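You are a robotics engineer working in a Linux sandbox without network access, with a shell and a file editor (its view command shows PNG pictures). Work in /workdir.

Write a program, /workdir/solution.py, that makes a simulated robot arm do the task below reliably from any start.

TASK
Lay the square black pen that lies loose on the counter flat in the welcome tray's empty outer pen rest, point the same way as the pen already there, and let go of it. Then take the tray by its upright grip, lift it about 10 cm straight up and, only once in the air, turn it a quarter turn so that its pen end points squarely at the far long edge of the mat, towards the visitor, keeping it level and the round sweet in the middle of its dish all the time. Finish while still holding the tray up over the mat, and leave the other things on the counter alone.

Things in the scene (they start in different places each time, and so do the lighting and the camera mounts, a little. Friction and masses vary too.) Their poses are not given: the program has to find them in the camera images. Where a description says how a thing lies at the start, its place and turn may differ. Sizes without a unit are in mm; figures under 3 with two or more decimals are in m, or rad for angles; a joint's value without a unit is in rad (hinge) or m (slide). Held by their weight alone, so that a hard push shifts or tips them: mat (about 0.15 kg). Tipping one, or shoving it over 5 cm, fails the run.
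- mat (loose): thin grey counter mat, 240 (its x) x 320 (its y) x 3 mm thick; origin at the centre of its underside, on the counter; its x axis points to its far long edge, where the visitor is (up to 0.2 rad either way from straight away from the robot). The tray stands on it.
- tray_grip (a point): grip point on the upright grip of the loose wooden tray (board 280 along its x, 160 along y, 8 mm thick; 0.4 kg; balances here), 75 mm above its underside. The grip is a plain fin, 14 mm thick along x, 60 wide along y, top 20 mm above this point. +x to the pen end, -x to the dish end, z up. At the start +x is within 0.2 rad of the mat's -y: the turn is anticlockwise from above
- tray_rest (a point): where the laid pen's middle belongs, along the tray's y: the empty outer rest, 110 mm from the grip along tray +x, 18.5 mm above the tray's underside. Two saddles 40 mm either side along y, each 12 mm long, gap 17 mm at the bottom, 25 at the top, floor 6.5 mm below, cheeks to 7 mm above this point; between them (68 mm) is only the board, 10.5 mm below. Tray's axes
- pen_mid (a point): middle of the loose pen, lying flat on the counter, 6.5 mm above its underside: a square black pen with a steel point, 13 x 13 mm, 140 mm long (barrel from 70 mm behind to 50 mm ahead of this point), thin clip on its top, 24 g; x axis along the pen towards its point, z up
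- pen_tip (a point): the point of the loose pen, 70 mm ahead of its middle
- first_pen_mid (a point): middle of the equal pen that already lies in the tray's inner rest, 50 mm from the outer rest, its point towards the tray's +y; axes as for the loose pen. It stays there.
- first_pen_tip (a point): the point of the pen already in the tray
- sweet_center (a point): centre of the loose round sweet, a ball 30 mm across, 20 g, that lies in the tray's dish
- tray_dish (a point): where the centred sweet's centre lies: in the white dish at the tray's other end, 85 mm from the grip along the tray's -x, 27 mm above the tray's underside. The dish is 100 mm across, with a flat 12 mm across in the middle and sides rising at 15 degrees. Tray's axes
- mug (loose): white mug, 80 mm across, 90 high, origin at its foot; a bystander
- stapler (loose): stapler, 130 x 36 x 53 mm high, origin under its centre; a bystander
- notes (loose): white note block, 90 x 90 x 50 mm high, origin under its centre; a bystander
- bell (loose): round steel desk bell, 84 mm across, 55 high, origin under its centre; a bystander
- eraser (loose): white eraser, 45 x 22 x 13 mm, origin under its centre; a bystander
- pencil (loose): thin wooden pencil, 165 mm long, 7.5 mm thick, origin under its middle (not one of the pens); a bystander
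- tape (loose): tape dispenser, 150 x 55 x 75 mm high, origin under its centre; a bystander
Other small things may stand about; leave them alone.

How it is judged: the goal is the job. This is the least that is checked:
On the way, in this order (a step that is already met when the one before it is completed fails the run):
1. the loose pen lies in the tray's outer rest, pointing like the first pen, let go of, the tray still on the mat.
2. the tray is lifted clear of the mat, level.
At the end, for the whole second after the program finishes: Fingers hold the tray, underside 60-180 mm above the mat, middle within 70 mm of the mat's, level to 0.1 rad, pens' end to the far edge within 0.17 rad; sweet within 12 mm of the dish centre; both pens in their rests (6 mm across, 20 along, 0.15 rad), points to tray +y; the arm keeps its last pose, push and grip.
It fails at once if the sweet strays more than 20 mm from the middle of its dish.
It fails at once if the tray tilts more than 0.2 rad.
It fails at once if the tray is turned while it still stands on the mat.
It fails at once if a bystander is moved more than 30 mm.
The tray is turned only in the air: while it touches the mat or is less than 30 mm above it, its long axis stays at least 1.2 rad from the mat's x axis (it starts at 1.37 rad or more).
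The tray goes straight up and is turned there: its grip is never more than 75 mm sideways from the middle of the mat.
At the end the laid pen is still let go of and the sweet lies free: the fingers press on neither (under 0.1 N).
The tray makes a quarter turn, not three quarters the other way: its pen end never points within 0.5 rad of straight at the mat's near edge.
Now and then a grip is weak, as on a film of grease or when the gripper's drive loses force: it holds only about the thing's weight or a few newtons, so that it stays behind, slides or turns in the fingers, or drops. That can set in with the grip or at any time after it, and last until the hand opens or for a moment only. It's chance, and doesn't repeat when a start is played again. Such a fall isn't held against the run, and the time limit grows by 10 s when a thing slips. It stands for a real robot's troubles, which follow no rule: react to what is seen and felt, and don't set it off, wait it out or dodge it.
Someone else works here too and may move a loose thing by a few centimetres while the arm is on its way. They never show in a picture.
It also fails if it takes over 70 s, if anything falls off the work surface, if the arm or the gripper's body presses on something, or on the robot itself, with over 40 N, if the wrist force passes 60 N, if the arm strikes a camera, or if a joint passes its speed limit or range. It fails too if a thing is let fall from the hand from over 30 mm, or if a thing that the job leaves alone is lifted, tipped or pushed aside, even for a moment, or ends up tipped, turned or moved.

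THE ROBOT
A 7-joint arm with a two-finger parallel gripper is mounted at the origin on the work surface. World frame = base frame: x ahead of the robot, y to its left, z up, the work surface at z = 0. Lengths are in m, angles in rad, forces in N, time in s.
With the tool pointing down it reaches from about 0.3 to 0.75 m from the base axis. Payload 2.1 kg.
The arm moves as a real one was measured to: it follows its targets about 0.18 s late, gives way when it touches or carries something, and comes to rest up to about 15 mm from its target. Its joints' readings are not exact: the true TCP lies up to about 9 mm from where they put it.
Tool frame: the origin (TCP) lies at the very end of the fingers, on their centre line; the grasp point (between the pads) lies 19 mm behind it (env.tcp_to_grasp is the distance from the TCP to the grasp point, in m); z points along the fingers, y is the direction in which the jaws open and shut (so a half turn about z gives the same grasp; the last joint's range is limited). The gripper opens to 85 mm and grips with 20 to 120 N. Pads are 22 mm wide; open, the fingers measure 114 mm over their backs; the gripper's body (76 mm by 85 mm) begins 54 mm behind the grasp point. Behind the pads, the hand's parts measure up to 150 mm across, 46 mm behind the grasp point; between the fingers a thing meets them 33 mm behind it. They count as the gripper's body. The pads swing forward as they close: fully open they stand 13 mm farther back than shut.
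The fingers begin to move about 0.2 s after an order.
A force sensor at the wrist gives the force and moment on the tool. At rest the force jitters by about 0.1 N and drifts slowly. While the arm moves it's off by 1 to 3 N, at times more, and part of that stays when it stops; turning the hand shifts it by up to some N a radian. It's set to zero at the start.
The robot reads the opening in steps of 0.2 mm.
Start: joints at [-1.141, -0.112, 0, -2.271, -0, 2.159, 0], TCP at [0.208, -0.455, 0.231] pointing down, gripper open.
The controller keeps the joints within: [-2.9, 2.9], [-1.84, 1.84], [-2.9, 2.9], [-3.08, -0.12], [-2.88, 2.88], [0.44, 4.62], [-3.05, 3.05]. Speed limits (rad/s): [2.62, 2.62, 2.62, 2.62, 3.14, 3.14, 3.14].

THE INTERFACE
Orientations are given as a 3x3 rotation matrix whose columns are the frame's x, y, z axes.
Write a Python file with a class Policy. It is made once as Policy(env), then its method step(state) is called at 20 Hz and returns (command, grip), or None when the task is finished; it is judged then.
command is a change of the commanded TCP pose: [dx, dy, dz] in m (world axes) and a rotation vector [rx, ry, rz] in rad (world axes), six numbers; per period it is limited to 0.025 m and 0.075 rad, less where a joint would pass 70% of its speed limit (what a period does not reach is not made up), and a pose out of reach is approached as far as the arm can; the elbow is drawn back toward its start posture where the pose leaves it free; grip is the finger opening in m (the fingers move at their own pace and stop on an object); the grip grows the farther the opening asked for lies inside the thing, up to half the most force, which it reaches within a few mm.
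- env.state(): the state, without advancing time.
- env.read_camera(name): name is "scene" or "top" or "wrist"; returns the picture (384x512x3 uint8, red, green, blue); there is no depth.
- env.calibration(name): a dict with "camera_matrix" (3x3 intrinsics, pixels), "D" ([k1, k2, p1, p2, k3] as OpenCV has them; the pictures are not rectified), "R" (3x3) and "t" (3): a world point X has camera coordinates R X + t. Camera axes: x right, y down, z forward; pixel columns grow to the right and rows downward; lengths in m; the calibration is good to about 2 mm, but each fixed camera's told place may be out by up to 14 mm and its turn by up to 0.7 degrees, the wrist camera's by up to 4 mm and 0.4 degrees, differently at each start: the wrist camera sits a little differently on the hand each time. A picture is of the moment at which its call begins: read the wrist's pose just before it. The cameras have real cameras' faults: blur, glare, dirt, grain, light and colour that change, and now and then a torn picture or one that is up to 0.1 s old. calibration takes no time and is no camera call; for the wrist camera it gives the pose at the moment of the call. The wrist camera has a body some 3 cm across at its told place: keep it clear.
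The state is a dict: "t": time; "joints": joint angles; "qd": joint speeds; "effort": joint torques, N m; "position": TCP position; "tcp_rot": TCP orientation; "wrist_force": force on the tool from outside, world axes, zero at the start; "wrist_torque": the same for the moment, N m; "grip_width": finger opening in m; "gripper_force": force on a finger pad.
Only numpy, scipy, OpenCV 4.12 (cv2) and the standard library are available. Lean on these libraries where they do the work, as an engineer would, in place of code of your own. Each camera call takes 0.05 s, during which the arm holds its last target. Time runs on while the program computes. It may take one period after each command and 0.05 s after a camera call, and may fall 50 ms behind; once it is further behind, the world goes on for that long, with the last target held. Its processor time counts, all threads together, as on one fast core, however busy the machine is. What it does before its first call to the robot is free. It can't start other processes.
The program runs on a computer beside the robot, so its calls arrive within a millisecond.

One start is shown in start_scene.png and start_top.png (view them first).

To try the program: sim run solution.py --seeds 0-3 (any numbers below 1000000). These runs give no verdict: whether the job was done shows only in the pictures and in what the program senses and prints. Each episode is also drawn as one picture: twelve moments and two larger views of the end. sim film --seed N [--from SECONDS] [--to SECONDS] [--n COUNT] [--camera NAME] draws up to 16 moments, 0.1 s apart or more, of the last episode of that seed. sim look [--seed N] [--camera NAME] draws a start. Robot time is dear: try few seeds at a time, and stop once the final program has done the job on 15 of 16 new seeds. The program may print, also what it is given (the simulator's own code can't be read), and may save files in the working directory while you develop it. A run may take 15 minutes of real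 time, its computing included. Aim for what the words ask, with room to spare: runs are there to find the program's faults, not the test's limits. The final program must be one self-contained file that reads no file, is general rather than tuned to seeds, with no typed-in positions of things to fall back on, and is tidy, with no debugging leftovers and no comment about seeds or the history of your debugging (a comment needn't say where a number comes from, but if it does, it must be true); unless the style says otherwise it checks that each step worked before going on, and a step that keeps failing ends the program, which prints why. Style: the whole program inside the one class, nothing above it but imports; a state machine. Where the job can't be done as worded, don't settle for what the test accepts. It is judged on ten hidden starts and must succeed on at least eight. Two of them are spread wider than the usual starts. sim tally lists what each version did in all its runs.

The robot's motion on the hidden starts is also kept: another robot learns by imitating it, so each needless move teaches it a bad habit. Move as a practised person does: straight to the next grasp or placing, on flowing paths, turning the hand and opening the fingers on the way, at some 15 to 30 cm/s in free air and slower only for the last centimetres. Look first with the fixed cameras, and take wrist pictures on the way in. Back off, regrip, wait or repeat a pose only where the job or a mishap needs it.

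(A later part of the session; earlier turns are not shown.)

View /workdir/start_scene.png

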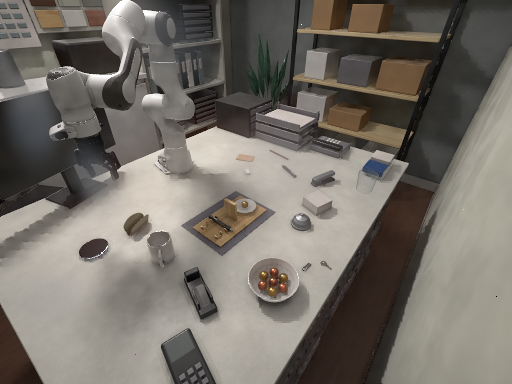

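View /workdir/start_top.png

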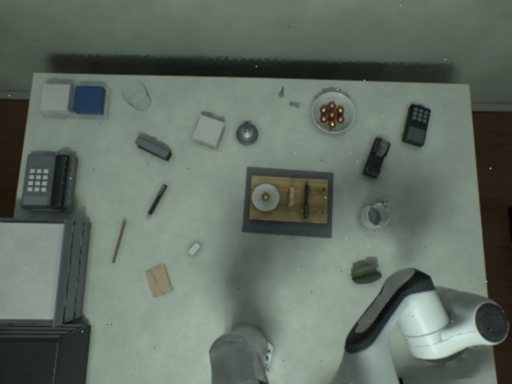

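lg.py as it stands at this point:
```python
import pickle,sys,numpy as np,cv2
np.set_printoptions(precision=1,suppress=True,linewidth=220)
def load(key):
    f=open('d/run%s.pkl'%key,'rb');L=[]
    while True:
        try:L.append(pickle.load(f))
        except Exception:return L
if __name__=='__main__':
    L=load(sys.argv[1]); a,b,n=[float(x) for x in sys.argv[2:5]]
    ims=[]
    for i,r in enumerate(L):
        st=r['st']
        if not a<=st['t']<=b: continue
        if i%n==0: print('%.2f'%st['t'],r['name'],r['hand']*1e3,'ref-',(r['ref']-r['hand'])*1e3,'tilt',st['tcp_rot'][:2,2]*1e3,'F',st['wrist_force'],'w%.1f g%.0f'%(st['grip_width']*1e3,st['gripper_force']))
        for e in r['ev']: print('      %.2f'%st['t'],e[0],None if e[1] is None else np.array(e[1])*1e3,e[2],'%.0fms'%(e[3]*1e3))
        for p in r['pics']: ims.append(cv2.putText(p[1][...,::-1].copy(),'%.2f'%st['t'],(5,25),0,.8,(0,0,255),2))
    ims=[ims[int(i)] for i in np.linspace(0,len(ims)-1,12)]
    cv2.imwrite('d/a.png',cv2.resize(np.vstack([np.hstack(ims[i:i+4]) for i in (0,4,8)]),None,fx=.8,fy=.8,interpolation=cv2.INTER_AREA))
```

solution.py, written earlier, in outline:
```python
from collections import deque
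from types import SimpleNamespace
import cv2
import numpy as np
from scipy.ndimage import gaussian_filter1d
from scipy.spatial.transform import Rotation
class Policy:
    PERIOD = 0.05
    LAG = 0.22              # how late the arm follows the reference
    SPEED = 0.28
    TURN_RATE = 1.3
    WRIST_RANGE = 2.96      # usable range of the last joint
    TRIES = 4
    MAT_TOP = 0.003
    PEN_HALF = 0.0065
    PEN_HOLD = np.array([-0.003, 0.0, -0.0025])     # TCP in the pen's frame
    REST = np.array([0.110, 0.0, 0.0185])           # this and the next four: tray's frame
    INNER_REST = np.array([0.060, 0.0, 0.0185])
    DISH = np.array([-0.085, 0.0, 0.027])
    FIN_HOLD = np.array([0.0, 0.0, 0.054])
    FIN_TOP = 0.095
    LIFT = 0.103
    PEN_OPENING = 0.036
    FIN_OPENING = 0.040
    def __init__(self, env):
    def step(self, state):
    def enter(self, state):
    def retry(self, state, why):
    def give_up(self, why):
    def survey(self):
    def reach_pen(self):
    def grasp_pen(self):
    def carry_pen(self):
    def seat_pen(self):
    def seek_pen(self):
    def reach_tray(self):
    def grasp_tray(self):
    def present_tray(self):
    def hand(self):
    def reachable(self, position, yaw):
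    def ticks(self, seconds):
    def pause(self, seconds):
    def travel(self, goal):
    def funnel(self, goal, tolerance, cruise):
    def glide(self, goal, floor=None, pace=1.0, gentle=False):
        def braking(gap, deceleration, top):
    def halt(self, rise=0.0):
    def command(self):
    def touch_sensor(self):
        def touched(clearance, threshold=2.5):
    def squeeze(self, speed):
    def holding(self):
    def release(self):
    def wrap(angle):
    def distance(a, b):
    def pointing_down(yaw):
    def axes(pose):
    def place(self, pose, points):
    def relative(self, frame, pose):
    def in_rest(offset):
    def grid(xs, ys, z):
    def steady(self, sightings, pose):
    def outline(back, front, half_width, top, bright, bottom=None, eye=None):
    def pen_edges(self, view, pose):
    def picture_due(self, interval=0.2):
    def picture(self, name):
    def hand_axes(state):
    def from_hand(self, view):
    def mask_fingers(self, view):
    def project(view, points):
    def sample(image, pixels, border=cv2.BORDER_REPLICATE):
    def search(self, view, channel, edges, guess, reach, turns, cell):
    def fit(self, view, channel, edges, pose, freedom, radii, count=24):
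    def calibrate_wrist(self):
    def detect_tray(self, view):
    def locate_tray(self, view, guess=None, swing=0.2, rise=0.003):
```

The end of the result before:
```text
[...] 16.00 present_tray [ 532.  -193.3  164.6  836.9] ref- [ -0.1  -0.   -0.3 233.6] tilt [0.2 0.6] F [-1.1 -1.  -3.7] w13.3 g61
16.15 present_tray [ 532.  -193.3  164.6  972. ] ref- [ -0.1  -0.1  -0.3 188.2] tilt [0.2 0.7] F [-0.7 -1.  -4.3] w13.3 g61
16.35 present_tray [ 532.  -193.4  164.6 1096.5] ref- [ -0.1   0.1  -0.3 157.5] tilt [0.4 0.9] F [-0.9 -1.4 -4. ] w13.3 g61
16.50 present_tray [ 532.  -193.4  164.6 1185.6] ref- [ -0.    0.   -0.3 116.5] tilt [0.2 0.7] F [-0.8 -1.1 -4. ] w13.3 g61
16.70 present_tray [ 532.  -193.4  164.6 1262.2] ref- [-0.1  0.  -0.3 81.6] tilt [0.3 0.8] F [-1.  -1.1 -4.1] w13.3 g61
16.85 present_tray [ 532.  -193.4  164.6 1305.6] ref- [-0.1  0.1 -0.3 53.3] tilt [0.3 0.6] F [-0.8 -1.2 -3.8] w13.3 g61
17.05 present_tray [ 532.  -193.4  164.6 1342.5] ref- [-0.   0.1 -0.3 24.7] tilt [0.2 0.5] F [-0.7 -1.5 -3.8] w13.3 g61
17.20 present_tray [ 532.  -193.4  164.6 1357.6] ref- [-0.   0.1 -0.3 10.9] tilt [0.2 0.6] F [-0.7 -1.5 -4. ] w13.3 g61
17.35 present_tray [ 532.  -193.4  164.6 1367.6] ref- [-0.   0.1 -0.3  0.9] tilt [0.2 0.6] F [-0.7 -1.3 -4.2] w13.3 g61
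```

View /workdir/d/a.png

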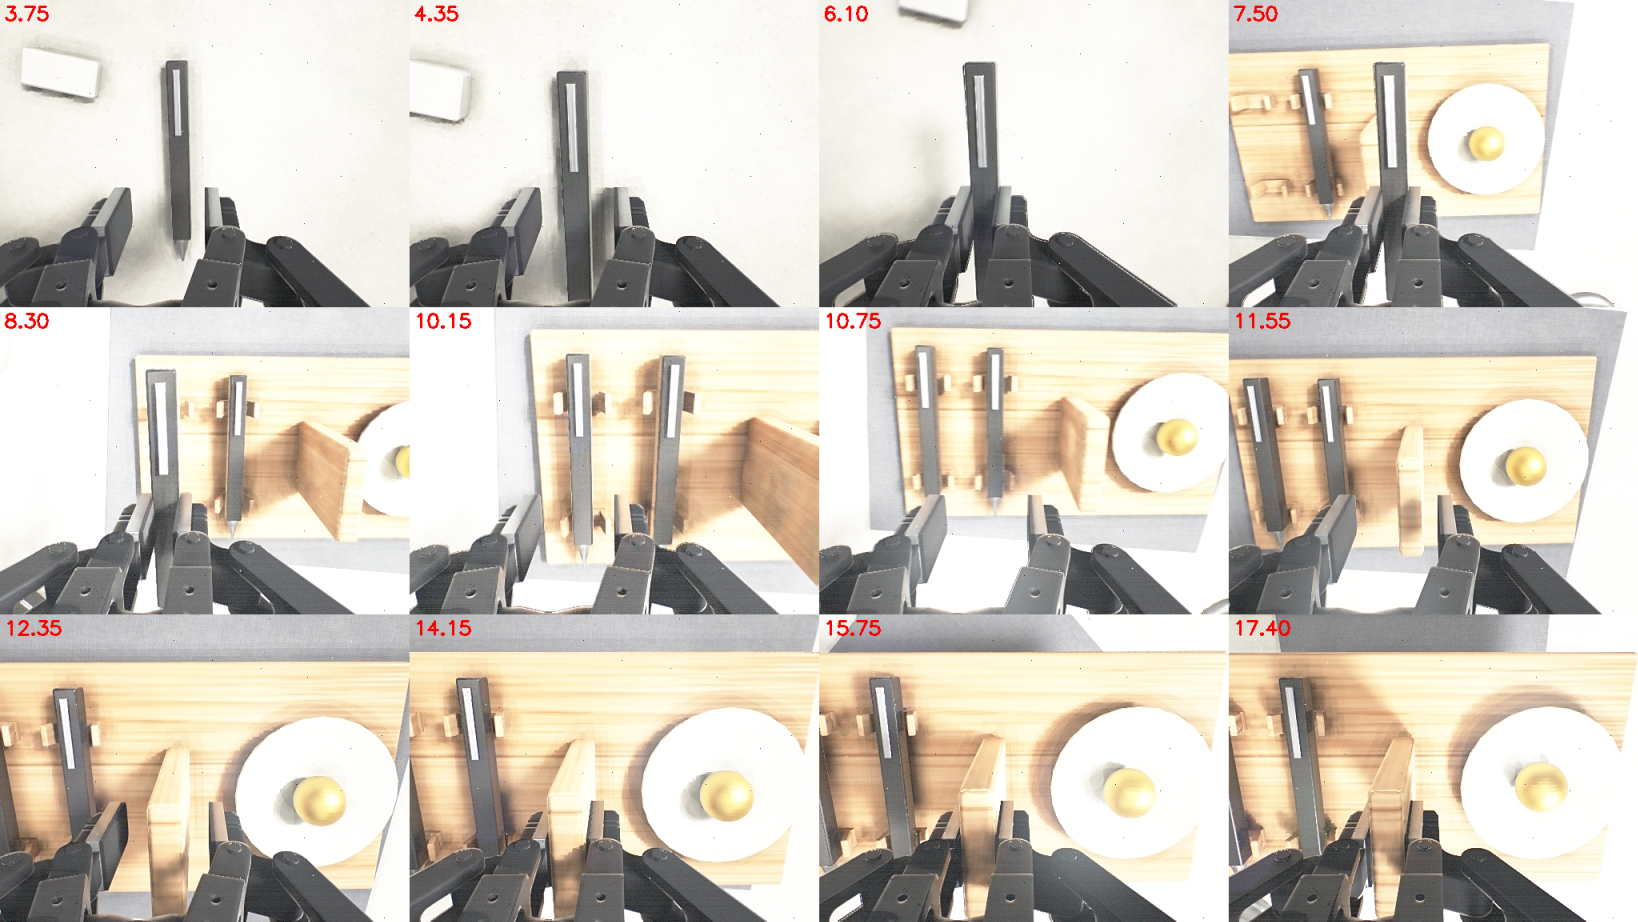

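```bash
cd /workdir; cat > rp.py <<'E'
from lg import *
from solution import Policy
class E:
    def state(s): return s.p[3]
    def calibration(s,n): return s.p[2]
    def read_camera(s,n): return s.p[1]
def views(key,names):
    L=load(key); e=E(); e.p=L[0]['pics'][0]; P=Policy(e)
    for q,r in zip(L,L[1:]):
        for p in r['pics']:
            if r['name'] in names and p[0]=='wrist':
                e.p=p; P.now=r['st']; P.camera_shift=r['shift']; P.pen,P.tray,P.mat,P.held=q['pen'],q['tray'],q['mat'],q['held']
                yield P,P.picture('wrist'),r
E
cat > t6.py <<'E'
from rp import *
np.set_printoptions(precision=2)
for key in ('31421','71150','01257'):
    for P,v,r in views(key,['reach_pen']):
        if r['hand'][2]>.08: continue
        ed=P.pen_edges(v,r['pen']); o=[]
        for e in ed:
            p,f=P.fit(v,v.log.mean(2),e[None],r['pen'],[.01,.01,0,0,0],[6,3]); d=P.relative(r['pen'],p); o.append(d[int(abs(e[2][1]))]*1e3)
        print(key,'%.0f'%(r['hand'][2]*1e3),'z %.1f'%(r['pen'][2]*1e3),np.array(o))
    for i,(P,v,r) in enumerate(views(key,['reach_tray','carry_pen'])):
        if P.distance(r['hand'],P.tray)<.05 and r['hand'][2]>.12:
            t=P.locate_tray(v)
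            if t is None: continue
            a=np.arange(40)*np.pi/20; n=np.c_[np.cos(a),np.sin(a),0*a]; tg=n[:,[1,0,2]]*[-1,1,0]*.001
            ed=np.stack([.05*n-tg,.05*n+tg,-n],1)
            g=np.r_[P.place(t,np.array([-.085,0,.024])),t[3],0]
            p,f=P.fit(v,v.log[...,2],ed,g,[.01,.01,.01,0,0],[8,4,2]); print('dish',P.relative(t,p)*1e3,f.mean())
E
python3 t6.py; for k in 71150 01257; do python3 lg.py $k 4.5 16 4 | grep -v held | cut -c1-140; done
```

```text
31421 62 z 7.8 [-0.22  0.74 -0.53 -0.85  0.22  0.41 -1.03 -1.26]
31421 31 z 7.8 [-0.63  0.62  0.38 -0.45  0.07  0.3  -0.67 -1.1 ]
31421 13 z 7.8 [-0.97  0.46  0.    0.01 -0.06  0.18 -0.61 -0.87]
31421 9 z 7.8 [-1.18  0.42  0.    0.   -0.1   0.17 -0.69 -0.98]
31421 8 z 7.8 [-1.26  0.45  0.   -0.08 -0.13  0.17 -0.79 -0.89]
dish [-86.11   0.29  20.91   0.     0.  ] 1.0
dish [-86.46   0.31  21.17   0.     0.  ] 1.0
dish [-86.68   0.2   20.91   0.     0.  ] 1.0
dish [-86.72   0.33  20.51   0.     0.  ] 1.0
dish [-86.65   0.38  20.63   0.     0.  ] 1.0
71150 74 z 7.1 [-0.87  0.18  0.07 -0.09 -0.22 -0.14  0.28  0.25]
71150 60 z 7.1 [-1.13  0.09  0.12 -0.06 -0.34 -0.33  0.39  0.23]
71150 43 z 7.1 [-1.51 -0.06  0.1   0.34 -0.46 -0.39  0.2   0.  ]
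71150 22 z 7.1 [-1.63  0.    0.14  0.1  -0.47 -0.33  0.11 -0.21]
71150 7 z 7.1 [-1.96 -0.23  0.    0.05 -0.8  -0.6   0.26 -0.14]
dish [-85.2   -0.67  21.38   0.     0.  ] 0.8166666666666667
dish [-85.33  -0.54  21.28   0.     0.  ] 1.0
dish [-86.41   0.28  20.56   0.     0.  ] 0.9916666666666666
dish [-86.39   0.36  20.41   0.     0.  ] 1.0
dish [-86.29   0.32  20.45   0.     0.  ] 1.0
dish [-86.15   0.44  20.71   0.     0.  ] 0.9583333333333333
01257 77 z 7.4 [-1.08  0.1   0.69  0.71 -0.35 -0.27  1.4   1.  ]
01257 49 z 7.8 [-1.27 -0.03  0.37  0.23 -0.37 -0.32  1.12  0.8 ]
01257 20 z 7.8 [-1.41 -0.19  0.    0.43 -0.53 -0.47  1.55  1.08]
dish [-88.99  -0.44  18.21   0.     0.  ] 0.325
dish [-82.33  -0.65  27.47   0.     0.  ] 0.4083333333333334
dish [-85.5   -0.13  21.96   0.     0.  ] 1.0
dish [-85.52  -0.04  21.8    0.     0.  ] 1.0
dish [-85.48  -0.01  21.68   0.     0.  ] 0.975
dish [-85.36  -0.02  21.72   0.     0.  ] 0.975
dish [-85.36   0.05  21.76   0.     0.  ] 0.95
4.50 reach_pen [  424.7   360.     93.8 -1617.2] ref- [  -3.9   -2.2  -20.2 -166.9] tilt [-24.6   7.7] F [-0.1  0.4  0.1] w36.0 g0
      4.55 locate_pen [  419.    356.      4.3 10707.      0. ] [1. 1. 1. 1. 1. 1. 1. 1.] 24ms
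4.75 reach_pen [  423.2   363.3    74.3 -1753. ] ref- [ -3.1  -5.2 -19.1 -75.2] tilt [-10.1   2.4] F [0.1 0.5 0.8] w36.0 g0
      4.75 locate_pen [  418.8   355.5     7.1 10730.3     0. ] [1. 1. 1. 1. 1. 1. 1. 1.] 24ms
      4.95 locate_pen [  418.6   355.6     7.1 10732.7     0. ] [0.4 1.  1.  1.  1.  1.  1.  1. ] 23ms
5.05 reach_pen [  420.7   360.2    51.5 -1823.4] ref- [ -1.1  -1.8 -27.5 -12.3] tilt [ 3.  -2.8] F [-0.8 -0.1 -0.1] w36.0 g0
      5.15 locate_pen [  418.1   355.2     6.7 10734.1     0. ] [0.  1.  0.8 1.  1.  1.  1.  1. ] 28ms
5.30 reach_pen [  419.5   357.3    27.  -1841.9] ref- [ -0.1   1.1 -18.6   8. ] tilt [ 4.4 -3.1] F [-0.5 -0.4  0.1] w36.0 g0
      5.35 locate_pen [  417.9   355.4     7.1 10736.8     0. ] [0.  1.  0.5 0.8 1.  1.  1.  1. ] 27ms
5.55 reach_pen [  417.3   356.3     6.9 -1843.3] ref- [ 1.6  2.  -1.9 10.9] tilt [-0.5 -1.5] F [-0.1 -0.1 -0.1] w36.0 g0
      5.55 locate_pen None [0.  0.8 0.  0.7 1.  1.  1.  1. ] 28ms
5.80 grasp_pen [  417.3   356.5     2.7 -1840.1] ref- [1.6 1.8 2.  7.9] tilt [ 3.9 -3.5] F [-0.4  0.   0.1] w36.0 g0
6.00 grasp_pen [  421.2   355.9     3.2 -1841.5] ref- [-2.3  2.4  1.5  9.3] tilt [14.6 -2.9] F [-0.3 -0.6  4.6] w15.3 g2
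6.20 carry_pen [  421.3   356.4     3.5 -1837.7] ref- [-2.5  1.9  7.2  5.4] tilt [19.4 -6.6] F [-0.9 -0.8  5.3] w11.2 g64
6.40 carry_pen [  420.7   357.8     4.5 -1846.9] ref- [-1.7  0.1 42.2 16.6] tilt [17.6 -3.7] F [-0.5  0.3 -0.7] w11.2 g62
6.65 carry_pen [  422.9   357.6    35.2 -1836.4] ref- [  7.3 -33.8  66.5 175.7] tilt [10.1 -2.1] F [-0.4 -0.6 -0.4] w11.2 g62
6.85 carry_pen [  433.4   343.5    80.6 -1719. ] ref- [  5.9 -73.5  45.9 315.3] tilt [13.  -5.6] F [-1.1  2.9 -0.6] w11.2 g62
7.10 carry_pen [  455.1   273.8   124.1 -1466.6] ref- [ -7.7 -73.3  16.1 387.9] tilt [11.3 -8.4] F [ 0.2 -0.4  1.2] w11.2 g62
7.30 carry_pen [  458.4   222.6   133.1 -1236.1] ref- [ -7.8 -78.    9.5 417.4] tilt [  5.7 -12.3] F [-0.3 -0.2 -0.6] w11.2 g62
7.55 carry_pen [ 461.8  151.9  137.6 -952.9] ref- [-11.9 -77.4   5.7 459.2] tilt [  0.6 -17.1] F [-0.2 -0.4 -0. ] w11.2 g62
7.75 carry_pen [ 461.1   99.7  140.9 -724.8] ref- [-15.9 -77.    2.5 487.5] tilt [ -1.3 -17.8] F [-0.2 -0.2  0.8] w11.2 g62
      7.95 locate_tray [  438.7    42.2     4.3 -1416.1     0. ] [0.6 0.6 0.6 0.6] 8ms
8.05 carry_pen [ 454.6   26.5  144.7 -356.9] ref- [ -8.2 -59.5  -0.2 390.3] tilt [-3.2 -8.1] F [-0.4  0.5 -0.8] w11.2 g62
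      8.15 locate_tray [  438.     41.4     4.4 -1417.3     0. ] [0.6 0.7 0.8 0.5] 13ms
8.30 carry_pen [450.8 -21.8 146.2 -66.5] ref- [  1.3 -36.   -3.2 193.9] tilt [-1.7  2.2] F [-0.5  1.1  0.6] w11.2 g62
      8.35 locate_tray [  436.5    41.4     5.9 -1413.1     0. ] [0.7 0.8 0.8 0. ] 8ms
8.55 carry_pen [447.5 -57.5 145.5  86.8] ref- [  5.4  -8.5 -36.7  64.8] tilt [-1.8  7.6] F [-0.5  0.5  0.8] w11.2 g62
      8.55 locate_tray [  436.3    40.9     4.6 -1415.9     0. ] [0.7 0.9 0.7 0. ] 11ms
      8.75 locate_tray [  432.6    64.6     4.2 -1418.3     0. ] [0.5 0.7 0.7 0. ] 12ms
8.85 carry_pen [451.5 -67.8 112.9 162.3] ref- [  0.5   0.4 -57.4  -7.5] tilt [ 0.5 -6.5] F [ 0.5  0.3 -0. ] w11.2 g62
      8.95 locate_tray [  432.2    64.3     5.2 -1415.9     0. ] [0.2 0.6 0.5 0. ] 8ms
9.10 carry_pen [451.  -69.5  65.2 173.8] ref- [ -1.5  16.3 -21.9 -18.9] tilt [-7.9 -9. ] F [ 0.2  0.2 -0.9] w11.2 g62
      9.15 locate_tray [  435.4    42.6     4.6 -1418.6     0. ] [0.  0.6 0.5 0. ] 8ms
9.35 carry_pen [450.2 -58.5  43.7 185.4] ref- [ -1.3  10.9  25.4 -32.7] tilt [-14.7  -6.8] F [-0.8  0.8 -1.2] w11.2 g62
      9.35 locate_tray [  435.5    42.9     4.6 -1418.1     0. ] [0.  0.6 0.6 0. ] 12ms
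      9.55 locate_tray [  435.9    42.2     3.3 -1419.1     0. ] [0.1 0.6 0.7 0. ] 8ms
9.65 carry_pen [456.7 -53.2  63.7 177.9] ref- [ -6.1 -10.9  12.6 -25.6] tilt [7.5 1. ] F [0.4 0.7 0.2] w11.2 g62
      9.75 locate_tray [  435.8    41.9     3.4 -1419.1     0. ] [0.1 0.7 0.7 0. ] 8ms
9.90 carry_pen [455.7 -62.6  75.2 154.3] ref- [ -4.7  -3.9 -12.4  -2.5] tilt [10.6  6. ] F [0.1 0.5 0.2] w11.2 g62
      9.95 locate_tray [  435.6    41.9     3.6 -1419.1     0. ] [0.2 0.7 0.6 0. ] 8ms
10.15 carry_pen [449.  -66.6  71.  143.6] ref- [  2.   -0.4 -35.8   8.1] tilt [-0.4  7.3] F [0.3 0.6 1.4] w11.2 g62
      10.15 locate_tray [  435.2    42.3     4.4 -1418.9     0. ] [0.1 0.6 0.5 0. ] 8ms
      10.35 locate_tray [  435.2    42.4     3.6 -1417.9     0. ] [0.  0.6 0.5 0. ] 8ms
10.45 carry_pen [444.4 -67.6  44.1 146.5] ref- [ 6.   0.8 -9.5  5.4] tilt [-9.3 -2.3] F [ 0.3  0.9 -0. ] w11.2 g62
      10.55 locate_tray [  435.     42.8     3.6 -1417.1     0. ] [0.  0.6 0.5 0. ] 8ms
10.70 seat_pen [444.9 -66.7  34.5 150.4] ref- [  5.4   0.1 -10.6   2.5] tilt [-7.2 -5.4] F [ 0.2  0.7 -0.1] w11.2 g62
10.90 seat_pen [446.9 -66.1  28.5 146.8] ref- [  3.4  -0.5 -11.4   6.1] tilt [ 1.1 -4.8] F [0.4 0.9 0.5] w11.2 g62
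11.10 seat_pen [446.3 -65.6  18.5 142.4] ref- [ 4.1 -1.   0.  10.5] tilt [ 1.  -3.7] F [-2.9  0.8  7.7] w11.2 g63
11.30 seat_pen [449.3 -66.1  19.1 140.2] ref- [ 1.  -0.5 -0.6 12.7] tilt [ 7.3 -2.7] F [0.  0.7 0.4] w11.2 g62
11.50 reach_tray [449.2 -65.8  18.1 140. ] ref- [ 1.1 -0.7 12.3 13. ] tilt [ 5.8 -1.4] F [ 0.2  0.7 -0.1] w35.8 g0
11.70 reach_tray [452.3 -66.   21.1 139.6] ref- [-2.  -0.5 50.2 13.3] tilt [ 7.7 -0.4] F [-0.2  0.6 -1.3] w36.0 g0
11.90 reach_tray [457.4 -64.8  47.6 139.3] ref- [-7.1 -1.7 57.1 13.6] tilt [1.5 9.1] F [0.2 1.2 0.3] w36.0 g0
      12.00 locate_tray [  430.6    76.5     2.1 -1424.8     0. ] [0.1 0.5 0.9 0. ] 12ms
      12.00 locate_pen [442.6 -17.1  20.6 148.9   0. ] [0.8 0.  0.  1.  1.  1.  0.7 1. ] 12ms
12.15 reach_tray [458.9 -64.9  97.4 149.8] ref- [-10.5  12.3  28.3   0.7] tilt [ 8.9 14.1] F [0.3 0.9 0.7] w36.0 g0
      12.20 locate_tray [  435.9    41.2     3.6 -1419.      0. ] [0.4 0.7 1.  0. ] 12ms
      12.20 locate_pen [450.7 -68.   23.1 133.5   0. ] [0.9 0.8 1.  1.  1.  1.  1.  1. ] 12ms
12.40 reach_tray [455.8 -53.7 120.9 170.7] ref- [-12.5  54.1  11.2 -20.5] tilt [ 5.6 15.7] F [ 0.4 -2.   0.9] w40.0 g0
      12.40 locate_tray [  436.5    41.2     3.7 -1419.6     0. ] [0.5 0.8 1.  0. ] 12ms
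      12.60 locate_tray [  437.4    41.3     3.6 -1419.9     0. ] [0.7 1.  0.7 0.3] 10ms
12.70 reach_tray [450.8   7.  129.1 175.7] ref- [-12.8  26.    4.4 -24.5] tilt [-1.6 11.8] F [0.  1.9 1.2] w40.0 g0
      12.80 locate_tray [  438.1    41.6     4.2 -1419.9     0. ] [0.6 1.  0.9 0.8] 11ms
12.95 reach_tray [444.5  33.4 132.3 163. ] ref- [ -7.    6.7   1.4 -12. ] tilt [-2.4  8. ] F [0.3 1.5 0.7] w40.0 g0
      13.00 locate_tray [  438.4    41.8     4.5 -1419.7     0. ] [0.5 1.  1.  0.8] 12ms
13.20 reach_tray [440.7  39.  133.4 147. ] ref- [ -2.6   2.5 -26.1   3.9] tilt [-2.6  6.6] F [0.4 0.6 1.4] w40.0 g0
      13.20 locate_tray [  438.3    41.9     4.6 -1420.1     0. ] [0.5 1.  1.  0.9] 12ms
      13.40 locate_tray [  438.1    42.2     4.8 -1418.7     0. ] [0.2 1.  0.8 0.8] 8ms
13.50 reach_tray [432.4  40.1 111.6 140.9] ref- [  5.9   1.8 -42.   10.2] tilt [0.1 2.7] F [-0.3  0.8  0.4] w40.0 g0
      13.60 locate_tray [  437.9    42.6     5.8 -1416.6     0. ] [0.2 0.9 0.2 0.5] 8ms
13.75 reach_tray [431.2  41.   77.8 145.7] ref- [  6.9   1.1 -17.4   6.3] tilt [-3.8 -1.3] F [ 0.7  0.5 -0.2] w40.0 g0
      13.80 locate_tray [  437.7    42.1     6.7 -1416.3     0. ] [0.1 0.9 0.  0.6] 11ms
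14.00 reach_tray [431.8  42.4  62.3 151.1] ref- [ 6.1 -0.2 -2.4  3. ] tilt [-4.  -1.3] F [ 0.3  0.7 -0.1] w40.0 g0
      14.00 locate_tray [  437.6    42.4     6.  -1415.5     0. ] [0.1 0.9 0.  0.7] 12ms
      14.20 locate_tray [  437.6    42.4     5.9 -1415.3     0. ] [0.  0.8 0.  0.7] 11ms
14.30 reach_tray [434.1  43.4  60.6 153.3] ref- [ 3.5 -1.  -0.7  1.9] tilt [ 1.9 -0.5] F [0.2 0.8 0.2] w40.0 g0
      14.40 locate_tray [  437.7    42.1     6.2 -1416.      0. ] [0.1 0.8 0.  0.7] 5ms
14.55 grasp_tray [436.8  43.7  61.1 153.2] ref- [ 0.8 -1.3 -1.1  2.1] tilt [ 4.5 -0. ] F [0.1 0.9 0.1] w40.0 g0
14.75 grasp_tray [437.8  43.6  60.6 152.6] ref- [-0.2 -1.2 -0.6  2.7] tilt [4. 0.] F [ 0.3  0.6 -0. ] w34.7 g0
14.95 grasp_tray [437.8  43.6  60.3 152.7] ref- [-0.3 -1.2 -0.4  2.6] tilt [ 3.5 -0.1] F [0.2 0.8 0.1] w22.1 g0
15.15 grasp_tray [438.2  43.9  60.5 154. ] ref- [-0.6 -1.6 -0.6  1.3] tilt [ 4.2 -0.5] F [-0.5  0.9  0.2] w13.3 g59
15.40 present_tray [438.2  43.9  60.5 154.1] ref- [-0.6 -1.5 11.4  1.2] tilt [ 4.3 -0.7] F [-1.2  1.4  1.1] w13.3 g59
15.60 present_tray [438.6  43.4  61.2 153. ] ref- [-1.  -1.1 33.2  2.3] tilt [ 1.5 -1.1] F [ 0.   0.7 -4.9] w13.3 g58
15.85 present_tray [440.2  41.9  74.5 150.2] ref- [-2.6  0.5 51.8  5.1] tilt [-9.8 -4.2] F [ 0.   0.7 -5.7] w13.3 g58
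4.50 reach_pen [ 615.5  306.5   63.5 3264.6] ref- [ -1.6   1.1 -37.9  -7.8] tilt [-5.5  3.9] F [-0.7  0.4  0.9] w36.0 g0
      4.60 locate_pen [ 609.6  307.5    7.8 3261.     0. ] [0.  1.  0.9 1.  1.  1.  0.3 1. ] 21ms
4.75 reach_pen [ 614.6  308.5   26.1 3269. ] ref- [ -1.5  -0.8 -16.7  -9.7] tilt [-3.9  1.2] F [-0.2 -0.  -0.5] w36.0 g0
      4.80 locate_pen [ 608.6  307.8    7.8 3262.5    0. ] [0.  1.  0.  0.5 1.  1.  1.  1. ] 24ms
5.00 grasp_pen [ 614.5  308.     6.6 3273. ] ref- [ -2.2  -0.1  -0.9 -11.7] tilt [ 2.5 -6.1] F [-0.6  0.  -0.8] w36.0 g0
      5.00 locate_pen [ 608.8  308.1    7.8 3262.4    0. ] [0.  0.8 0.  1.  1.  1.  0.  0. ] 27ms
5.25 grasp_pen [ 616.7  306.6    4.6 3275.6] ref- [ -4.4   1.3   1.2 -14.3] tilt [ 12.4 -15. ] F [-0.3  0.   0.3] w36.0 g0
5.45 grasp_pen [ 617.7  308.     4.8 3271. ] ref- [-5.4 -0.1  1.  -9.6] tilt [ 15.9 -14.9] F [-0.   0.2  0.9] w11.2 g62
5.65 carry_pen [ 618.4  308.3    4.7 3268.8] ref- [-6.  -0.3 13.1 -7.5] tilt [ 15.9 -15.8] F [-0.4 -0.   1. ] w11.2 g62
5.85 carry_pen [ 619.5  309.8    8.8 3265.5] ref- [ -7.4  -4.3  52.1 -16.8] tilt [15.1 -6.2] F [-0.6 -0.5 -1.4] w11.2 g62
6.10 carry_pen [ 624.5  308.6   52.7 3239.6] ref- [ -15.7  -44.6   58.4 -207.4] tilt [17.5  4.7] F [-0.6  0.6 -0.3] w11.2 g62
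6.30 carry_pen [ 628.1  281.4   98.6 3106.3] ref- [ -23.2  -59.1   33.7 -334.2] tilt [16.6  5.6] F [0.6 0.8 0.2] w11.2 g62
6.55 carry_pen [ 625.5  224.2  133.4 2831.5] ref- [ -26.7  -52.6    9.8 -384.3] tilt [16.6 -0.9] F [0.5 1.1 0.2] w11.2 g62
6.75 carry_pen [ 615.9  178.8  139.7 2574.7] ref- [ -23.   -46.4    5.3 -387.6] tilt [ 1.7 -8.4] F [ 0.6  0.7 -0.1] w11.2 g62
7.00 carry_pen [ 605.5  130.5  142.8 2266.6] ref- [ -21.4  -45.2    2.6 -404.4] tilt [ -8.1 -12. ] F [ 0.5  0.9 -0.1] w11.2 g62
7.25 carry_pen [ 594.7   78.8  144.2 1922.3] ref- [ -20.7  -38.2    1.3 -385.1] tilt [-10.6 -13.1] F [-0.6 -1.4  0.2] w11.2 g62
7.45 carry_pen [ 585.9   45.9  145.4 1682.9] ref- [ -20.8  -39.     0.1 -405.7] tilt [-11.2 -12.5] F [-0.   0.4  0.1] w11.2 g62
7.70 carry_pen [ 573.     0.1  145.9 1351.3] ref- [ -19.9  -33.    -0.3 -399.1] tilt [-12.4 -12.2] F [-0.2  0.2 -0.3] w11.2 g62
      7.85 locate_tray None [0.7 0.8 0.  0. ] 12ms
7.95 carry_pen [ 559.7  -38.3  145.6 1032.1] ref- [ -19.2  -31.    -0.1 -405. ] tilt [-13.3 -10.9] F [-1.  -0.8 -0.3] w11.2 g62
      8.05 locate_tray None [0.6 0.8 0.  0.1] 9ms
8.20 carry_pen [547.  -71.4 145.6 752.3] ref- [ -19.   -30.3   -0.  -450.2] tilt [-13.6  -8.8] F [ 0.  -0.   0.2] w11.2 g62
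      8.25 locate_tray [  547.8   -55.1     5.7 -1908.4     0. ] [0.5 0.9 0.6 0.2] 8ms
8.45 carry_pen [ 534.6 -100.3  145.7  474.6] ref- [ -22.   -34.1    2.5 -485.4] tilt [-13.8  -6.3] F [ 0.9  0.  -0.5] w11.2 g62
      8.45 locate_tray [  547.5   -54.5     5.6 -1908.5     0. ] [0.3 0.9 0.9 0.2] 8ms
      8.65 locate_tray [  547.    -54.2     4.9 -1909.      0. ] [0.2 1.  1.  0.3] 8ms
8.75 carry_pen [ 517.6 -136.   147.9  131.5] ref- [ -14.6  -16.3   -6.3 -380. ] tilt [-12.9  -0.8] F [ 0.4 -0.3 -0.8] w11.2 g62
      8.85 locate_tray [  546.9   -53.5     6.2 -1909.6     0. ] [0.  0.8 0.9 0.3] 12ms
9.00 carry_pen [ 505.3 -156.1  144.  -134.9] ref- [  -4.2    1.7  -33.4 -186.2] tilt [-8.   0.8] F [-0.5 -0.4  0.1] w11.2 g62
      9.05 locate_tray None [0.4 0.7 0.2 0. ] 8ms
9.25 carry_pen [ 495.5 -157.7  119.7 -279.8] ref- [  5.4   3.1 -40.5 -56.7] tilt [2.3 1.8] F [-0.   0.3  0.6] w11.2 g62
      9.25 locate_tray None [0.3 0.6 0.3 0. ] 8ms
      9.45 locate_tray [  546.5   -51.2     6.7 -1908.      0. ] [0.1 0.7 0.5 0. ] 8ms
9.55 carry_pen [ 495.2 -152.3   80.6 -336.3] ref- [  6.7  -2.1 -17.9  -1.8] tilt [2.  1.2] F [ 0.5  0.3 -0.9] w11.2 g62
      9.65 locate_tray [  546.4   -50.7     6.8 -1905.3     0. ] [0.1 0.6 0.5 0. ] 12ms
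9.80 carry_pen [ 495.4 -151.7   64.  -347.4] ref- [ 6.5 -0.8 -5.  10.1] tilt [-1.3 -1.1] F [ 0.1 -0.1 -0.4] w11.2 g62
      9.85 locate_tray [  546.3   -50.5     6.7 -1905.      0. ] [0.  0.6 0.4 0. ] 12ms
10.05 carry_pen [ 497.2 -151.1   60.5 -346.7] ref- [ 5.2 -0.7 -4.4 11.9] tilt [1.5 0.2] F [-0.1  0.1  0.2] w11.2 g62
      10.05 locate_tray [  546.4   -50.6     6.6 -1906.2     0. ] [0.  0.6 0.5 0. ] 8ms
      10.25 locate_tray [  546.3   -50.5     6.6 -1905.7     0. ] [0.  0.6 0.5 0. ] 8ms
10.35 carry_pen [ 501.7 -150.7   55.6 -344.3] ref- [  0.7  -1.  -20.5   9.5] tilt [3.7 1.4] F [-0.   0.1 -0. ] w11.2 g62
      10.45 locate_tray [  546.5   -50.      6.6 -1904.5     0. ] [0.  0.6 0.5 0. ] 8ms
10.60 seat_pen [ 502.1 -151.4   38.8 -342.6] ref- [  0.2  -0.2 -14.1   7.8] tilt [-0.4 -2.5] F [-0.1  0.2 -0.3] w11.2 g62
10.80 seat_pen [ 502.1 -151.7   25.7 -341.8] ref- [ 0.2  0.1 -7.   6.9] tilt [-4.1 -3.8] F [-0.1  0.1 -0. ] w11.2 g62
11.00 seat_pen [ 503.8 -152.    19.5 -342.5] ref- [-1.5  0.4  0.2  7.6] tilt [-0.1 -3.1] F [-1.1  0.5  4.7] w11.2 g62
11.20 seat_pen [ 505.2 -152.    19.9 -344.2] ref- [-2.9  0.4 -0.2  9.3] tilt [4.  0.2] F [0.1 0.3 0.5] w17.1 g0
11.40 reach_tray [ 505.2 -151.4   19.6 -345.2] ref- [-3.  -0.2 20.1 10.3] tilt [4.5 3.6] F [-0.1  0.1  0.1] w36.0 g0
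11.60 reach_tray [ 508.8 -151.7   26.1 -344.9] ref- [-6.5  0.1 56.7 10. ] tilt [10.1  5.1] F [-0.3  0.  -1.5] w36.0 g0
11.80 reach_tray [ 512.1 -151.1   61.  -329. ] ref- [-9.8 -0.5 51.9 -5.9] tilt [10.7 10.6] F [-0.3  0.2  0.3] w36.0 g0
      11.80 locate_tray [  559.2   -17.4     7.5 -1920.6     0. ] [0.  0.3 0.8 0. ] 12ms
      11.80 locate_pen None [0.5 0.  0.  1.  1.  1.  0.7 1. ] 12ms
      12.00 locate_tray [  546.6   -51.8     5.5 -1906.9     0. ] [0.3 0.7 0.7 0. ] 12ms
      12.00 locate_pen [ 513.7 -156.    22.7 -355.7    0. ] [0.7 0.9 1.  1.  1.  1.  1.  1. ] 16ms
12.10 reach_tray [ 511.7 -147.3  113.5 -327.1] ref- [ 19.6  41.7  19.9 -14.3] tilt [13.2 12.1] F [-0.2  0.1  0.7] w39.8 g0
      12.20 locate_tray [  547.2   -51.9     5.2 -1907.1     0. ] [0.5 0.8 0.7 0. ] 12ms
12.35 reach_tray [ 528.3 -109.2  129.8 -333.8] ref- [14.4 40.3  5.6 -3.3] tilt [12.8 14.6] F [0.3 0.4 0.8] w40.0 g0
      12.40 locate_tray [  547.8   -52.3     5.6 -1908.9     0. ] [0.6 1.  0.7 0.6] 12ms
12.60 reach_tray [ 539.6  -64.4  135.6 -330.6] ref- [ 6.9  9.2 -0.  -6.4] tilt [11.3 15.1] F [-0.2  0.4 -0.1] w40.0 g0
      12.60 locate_tray [  548.3   -52.2     5.6 -1909.6     0. ] [0.4 1.  0.9 0.8] 16ms
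      12.80 locate_tray [  548.5   -52.1     5.5 -1909.9     0. ] [0.3 1.  1.  0.8] 14ms
12.90 reach_tray [ 542.6  -53.8  136.2 -341. ] ref- [  5.6   1.4 -14.7   2.3] tilt [7.3 9.7] F [-0.1  0.4  0.3] w40.0 g0
      13.00 locate_tray [  548.5   -51.9     5.6 -1909.2     0. ] [0.3 1.  1.  0.7] 11ms
13.15 reach_tray [ 542.5  -53.9  125.4 -344.4] ref- [ 6.   1.8 -6.4  5.6] tilt [-10.4   4.8] F [0.3 0.1 0.2] w40.0 g0
      13.20 locate_tray [  548.6   -51.8     5.6 -1908.4     0. ] [0.2 1.  0.9 0.7] 12ms
13.40 reach_tray [ 546.3  -52.9  117.8 -342.3] ref- [  2.3   1.  -23.3   4.1] tilt [-13.9   1.1] F [0.2 0.  0.8] w40.0 g0
      13.40 locate_tray [  548.5   -51.8     5.5 -1908.7     0. ] [0.2 1.  0.9 0.7] 12ms
      13.60 locate_tray [  548.3   -51.8     5.9 -1907.5     0. ] [0.2 1.  0.5 0.7] 8ms
13.70 reach_tray [ 552.6  -52.5   92.7 -340. ] ref- [ -4.1   0.7 -26.8   2.3] tilt [-2.5 -2.2] F [ 0.1 -0.3  0.1] w40.0 g0
      13.80 locate_tray [  548.    -51.7     6.7 -1907.2     0. ] [0.1 0.9 0.  0.4] 11ms
13.95 reach_tray [ 553.3  -52.5   64.6 -339.1] ref- [-4.9  0.7 -4.   2.3] tilt [-5.8 -3.4] F [-0.1  0.3 -0.5] w40.0 g0
      14.00 locate_tray [  548.    -51.3     6.4 -1907.2     0. ] [0.1 0.9 0.  0.4] 12ms
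14.20 reach_tray [ 554.   -52.3   58.3 -338.4] ref- [-5.9  0.6  2.2  2. ] tilt [-3.1 -3.8] F [0.2 0.1 0.2] w40.0 g0
14.40 reach_tray [ 553.5  -52.    57.4 -338. ] ref- [-5.5  0.3  3.1  1.6] tilt [-1.4 -3.9] F [0.2 0.  0.1] w40.0 g0
14.60 reach_tray [ 551.9  -51.8   56.1 -337.9] ref- [-3.9  0.1  4.4  1.5] tilt [-1.9 -3.8] F [0.1 0.3 0.2] w40.0 g0
14.80 reach_tray [ 550.2  -51.6   57.  -337.9] ref- [-2.2 -0.1  3.4  1.5] tilt [-1.5 -3.7] F [-0.1  0.1 -0. ] w40.0 g0
15.00 grasp_tray [ 549.   -51.4   59.5 -338. ] ref- [-1.  -0.2  0.9  1.6] tilt [ 0.9 -3.7] F [-0.1  0.3  0.2] w40.0 g0
15.20 grasp_tray [ 548.4  -51.3   60.5 -337.9] ref- [-0.4 -0.4 -0.   1.5] tilt [ 1.6 -3.7] F [-0.   0.4  0.1] w31.1 g0
15.40 grasp_tray [ 548.1  -51.2   60.3 -337.8] ref- [-0.1 -0.5  0.1  1.3] tilt [ 1.2 -3.6] F [-0.   0.3  0.2] w19.1 g0
15.60 present_tray [ 548.   -51.    60.4 -337.4] ref- [ 0.  -0.7  0.8  1. ] tilt [ 1.2 -3.5] F [0.  0.2 0.2] w13.3 g59
15.85 present_tray [ 548.   -51.    60.5 -337.5] ref- [-0.  -0.7 16.4  1.1] tilt [ 1.4 -3.5] F [ 0.1  0.3 -3.4] w13.3 g59
```

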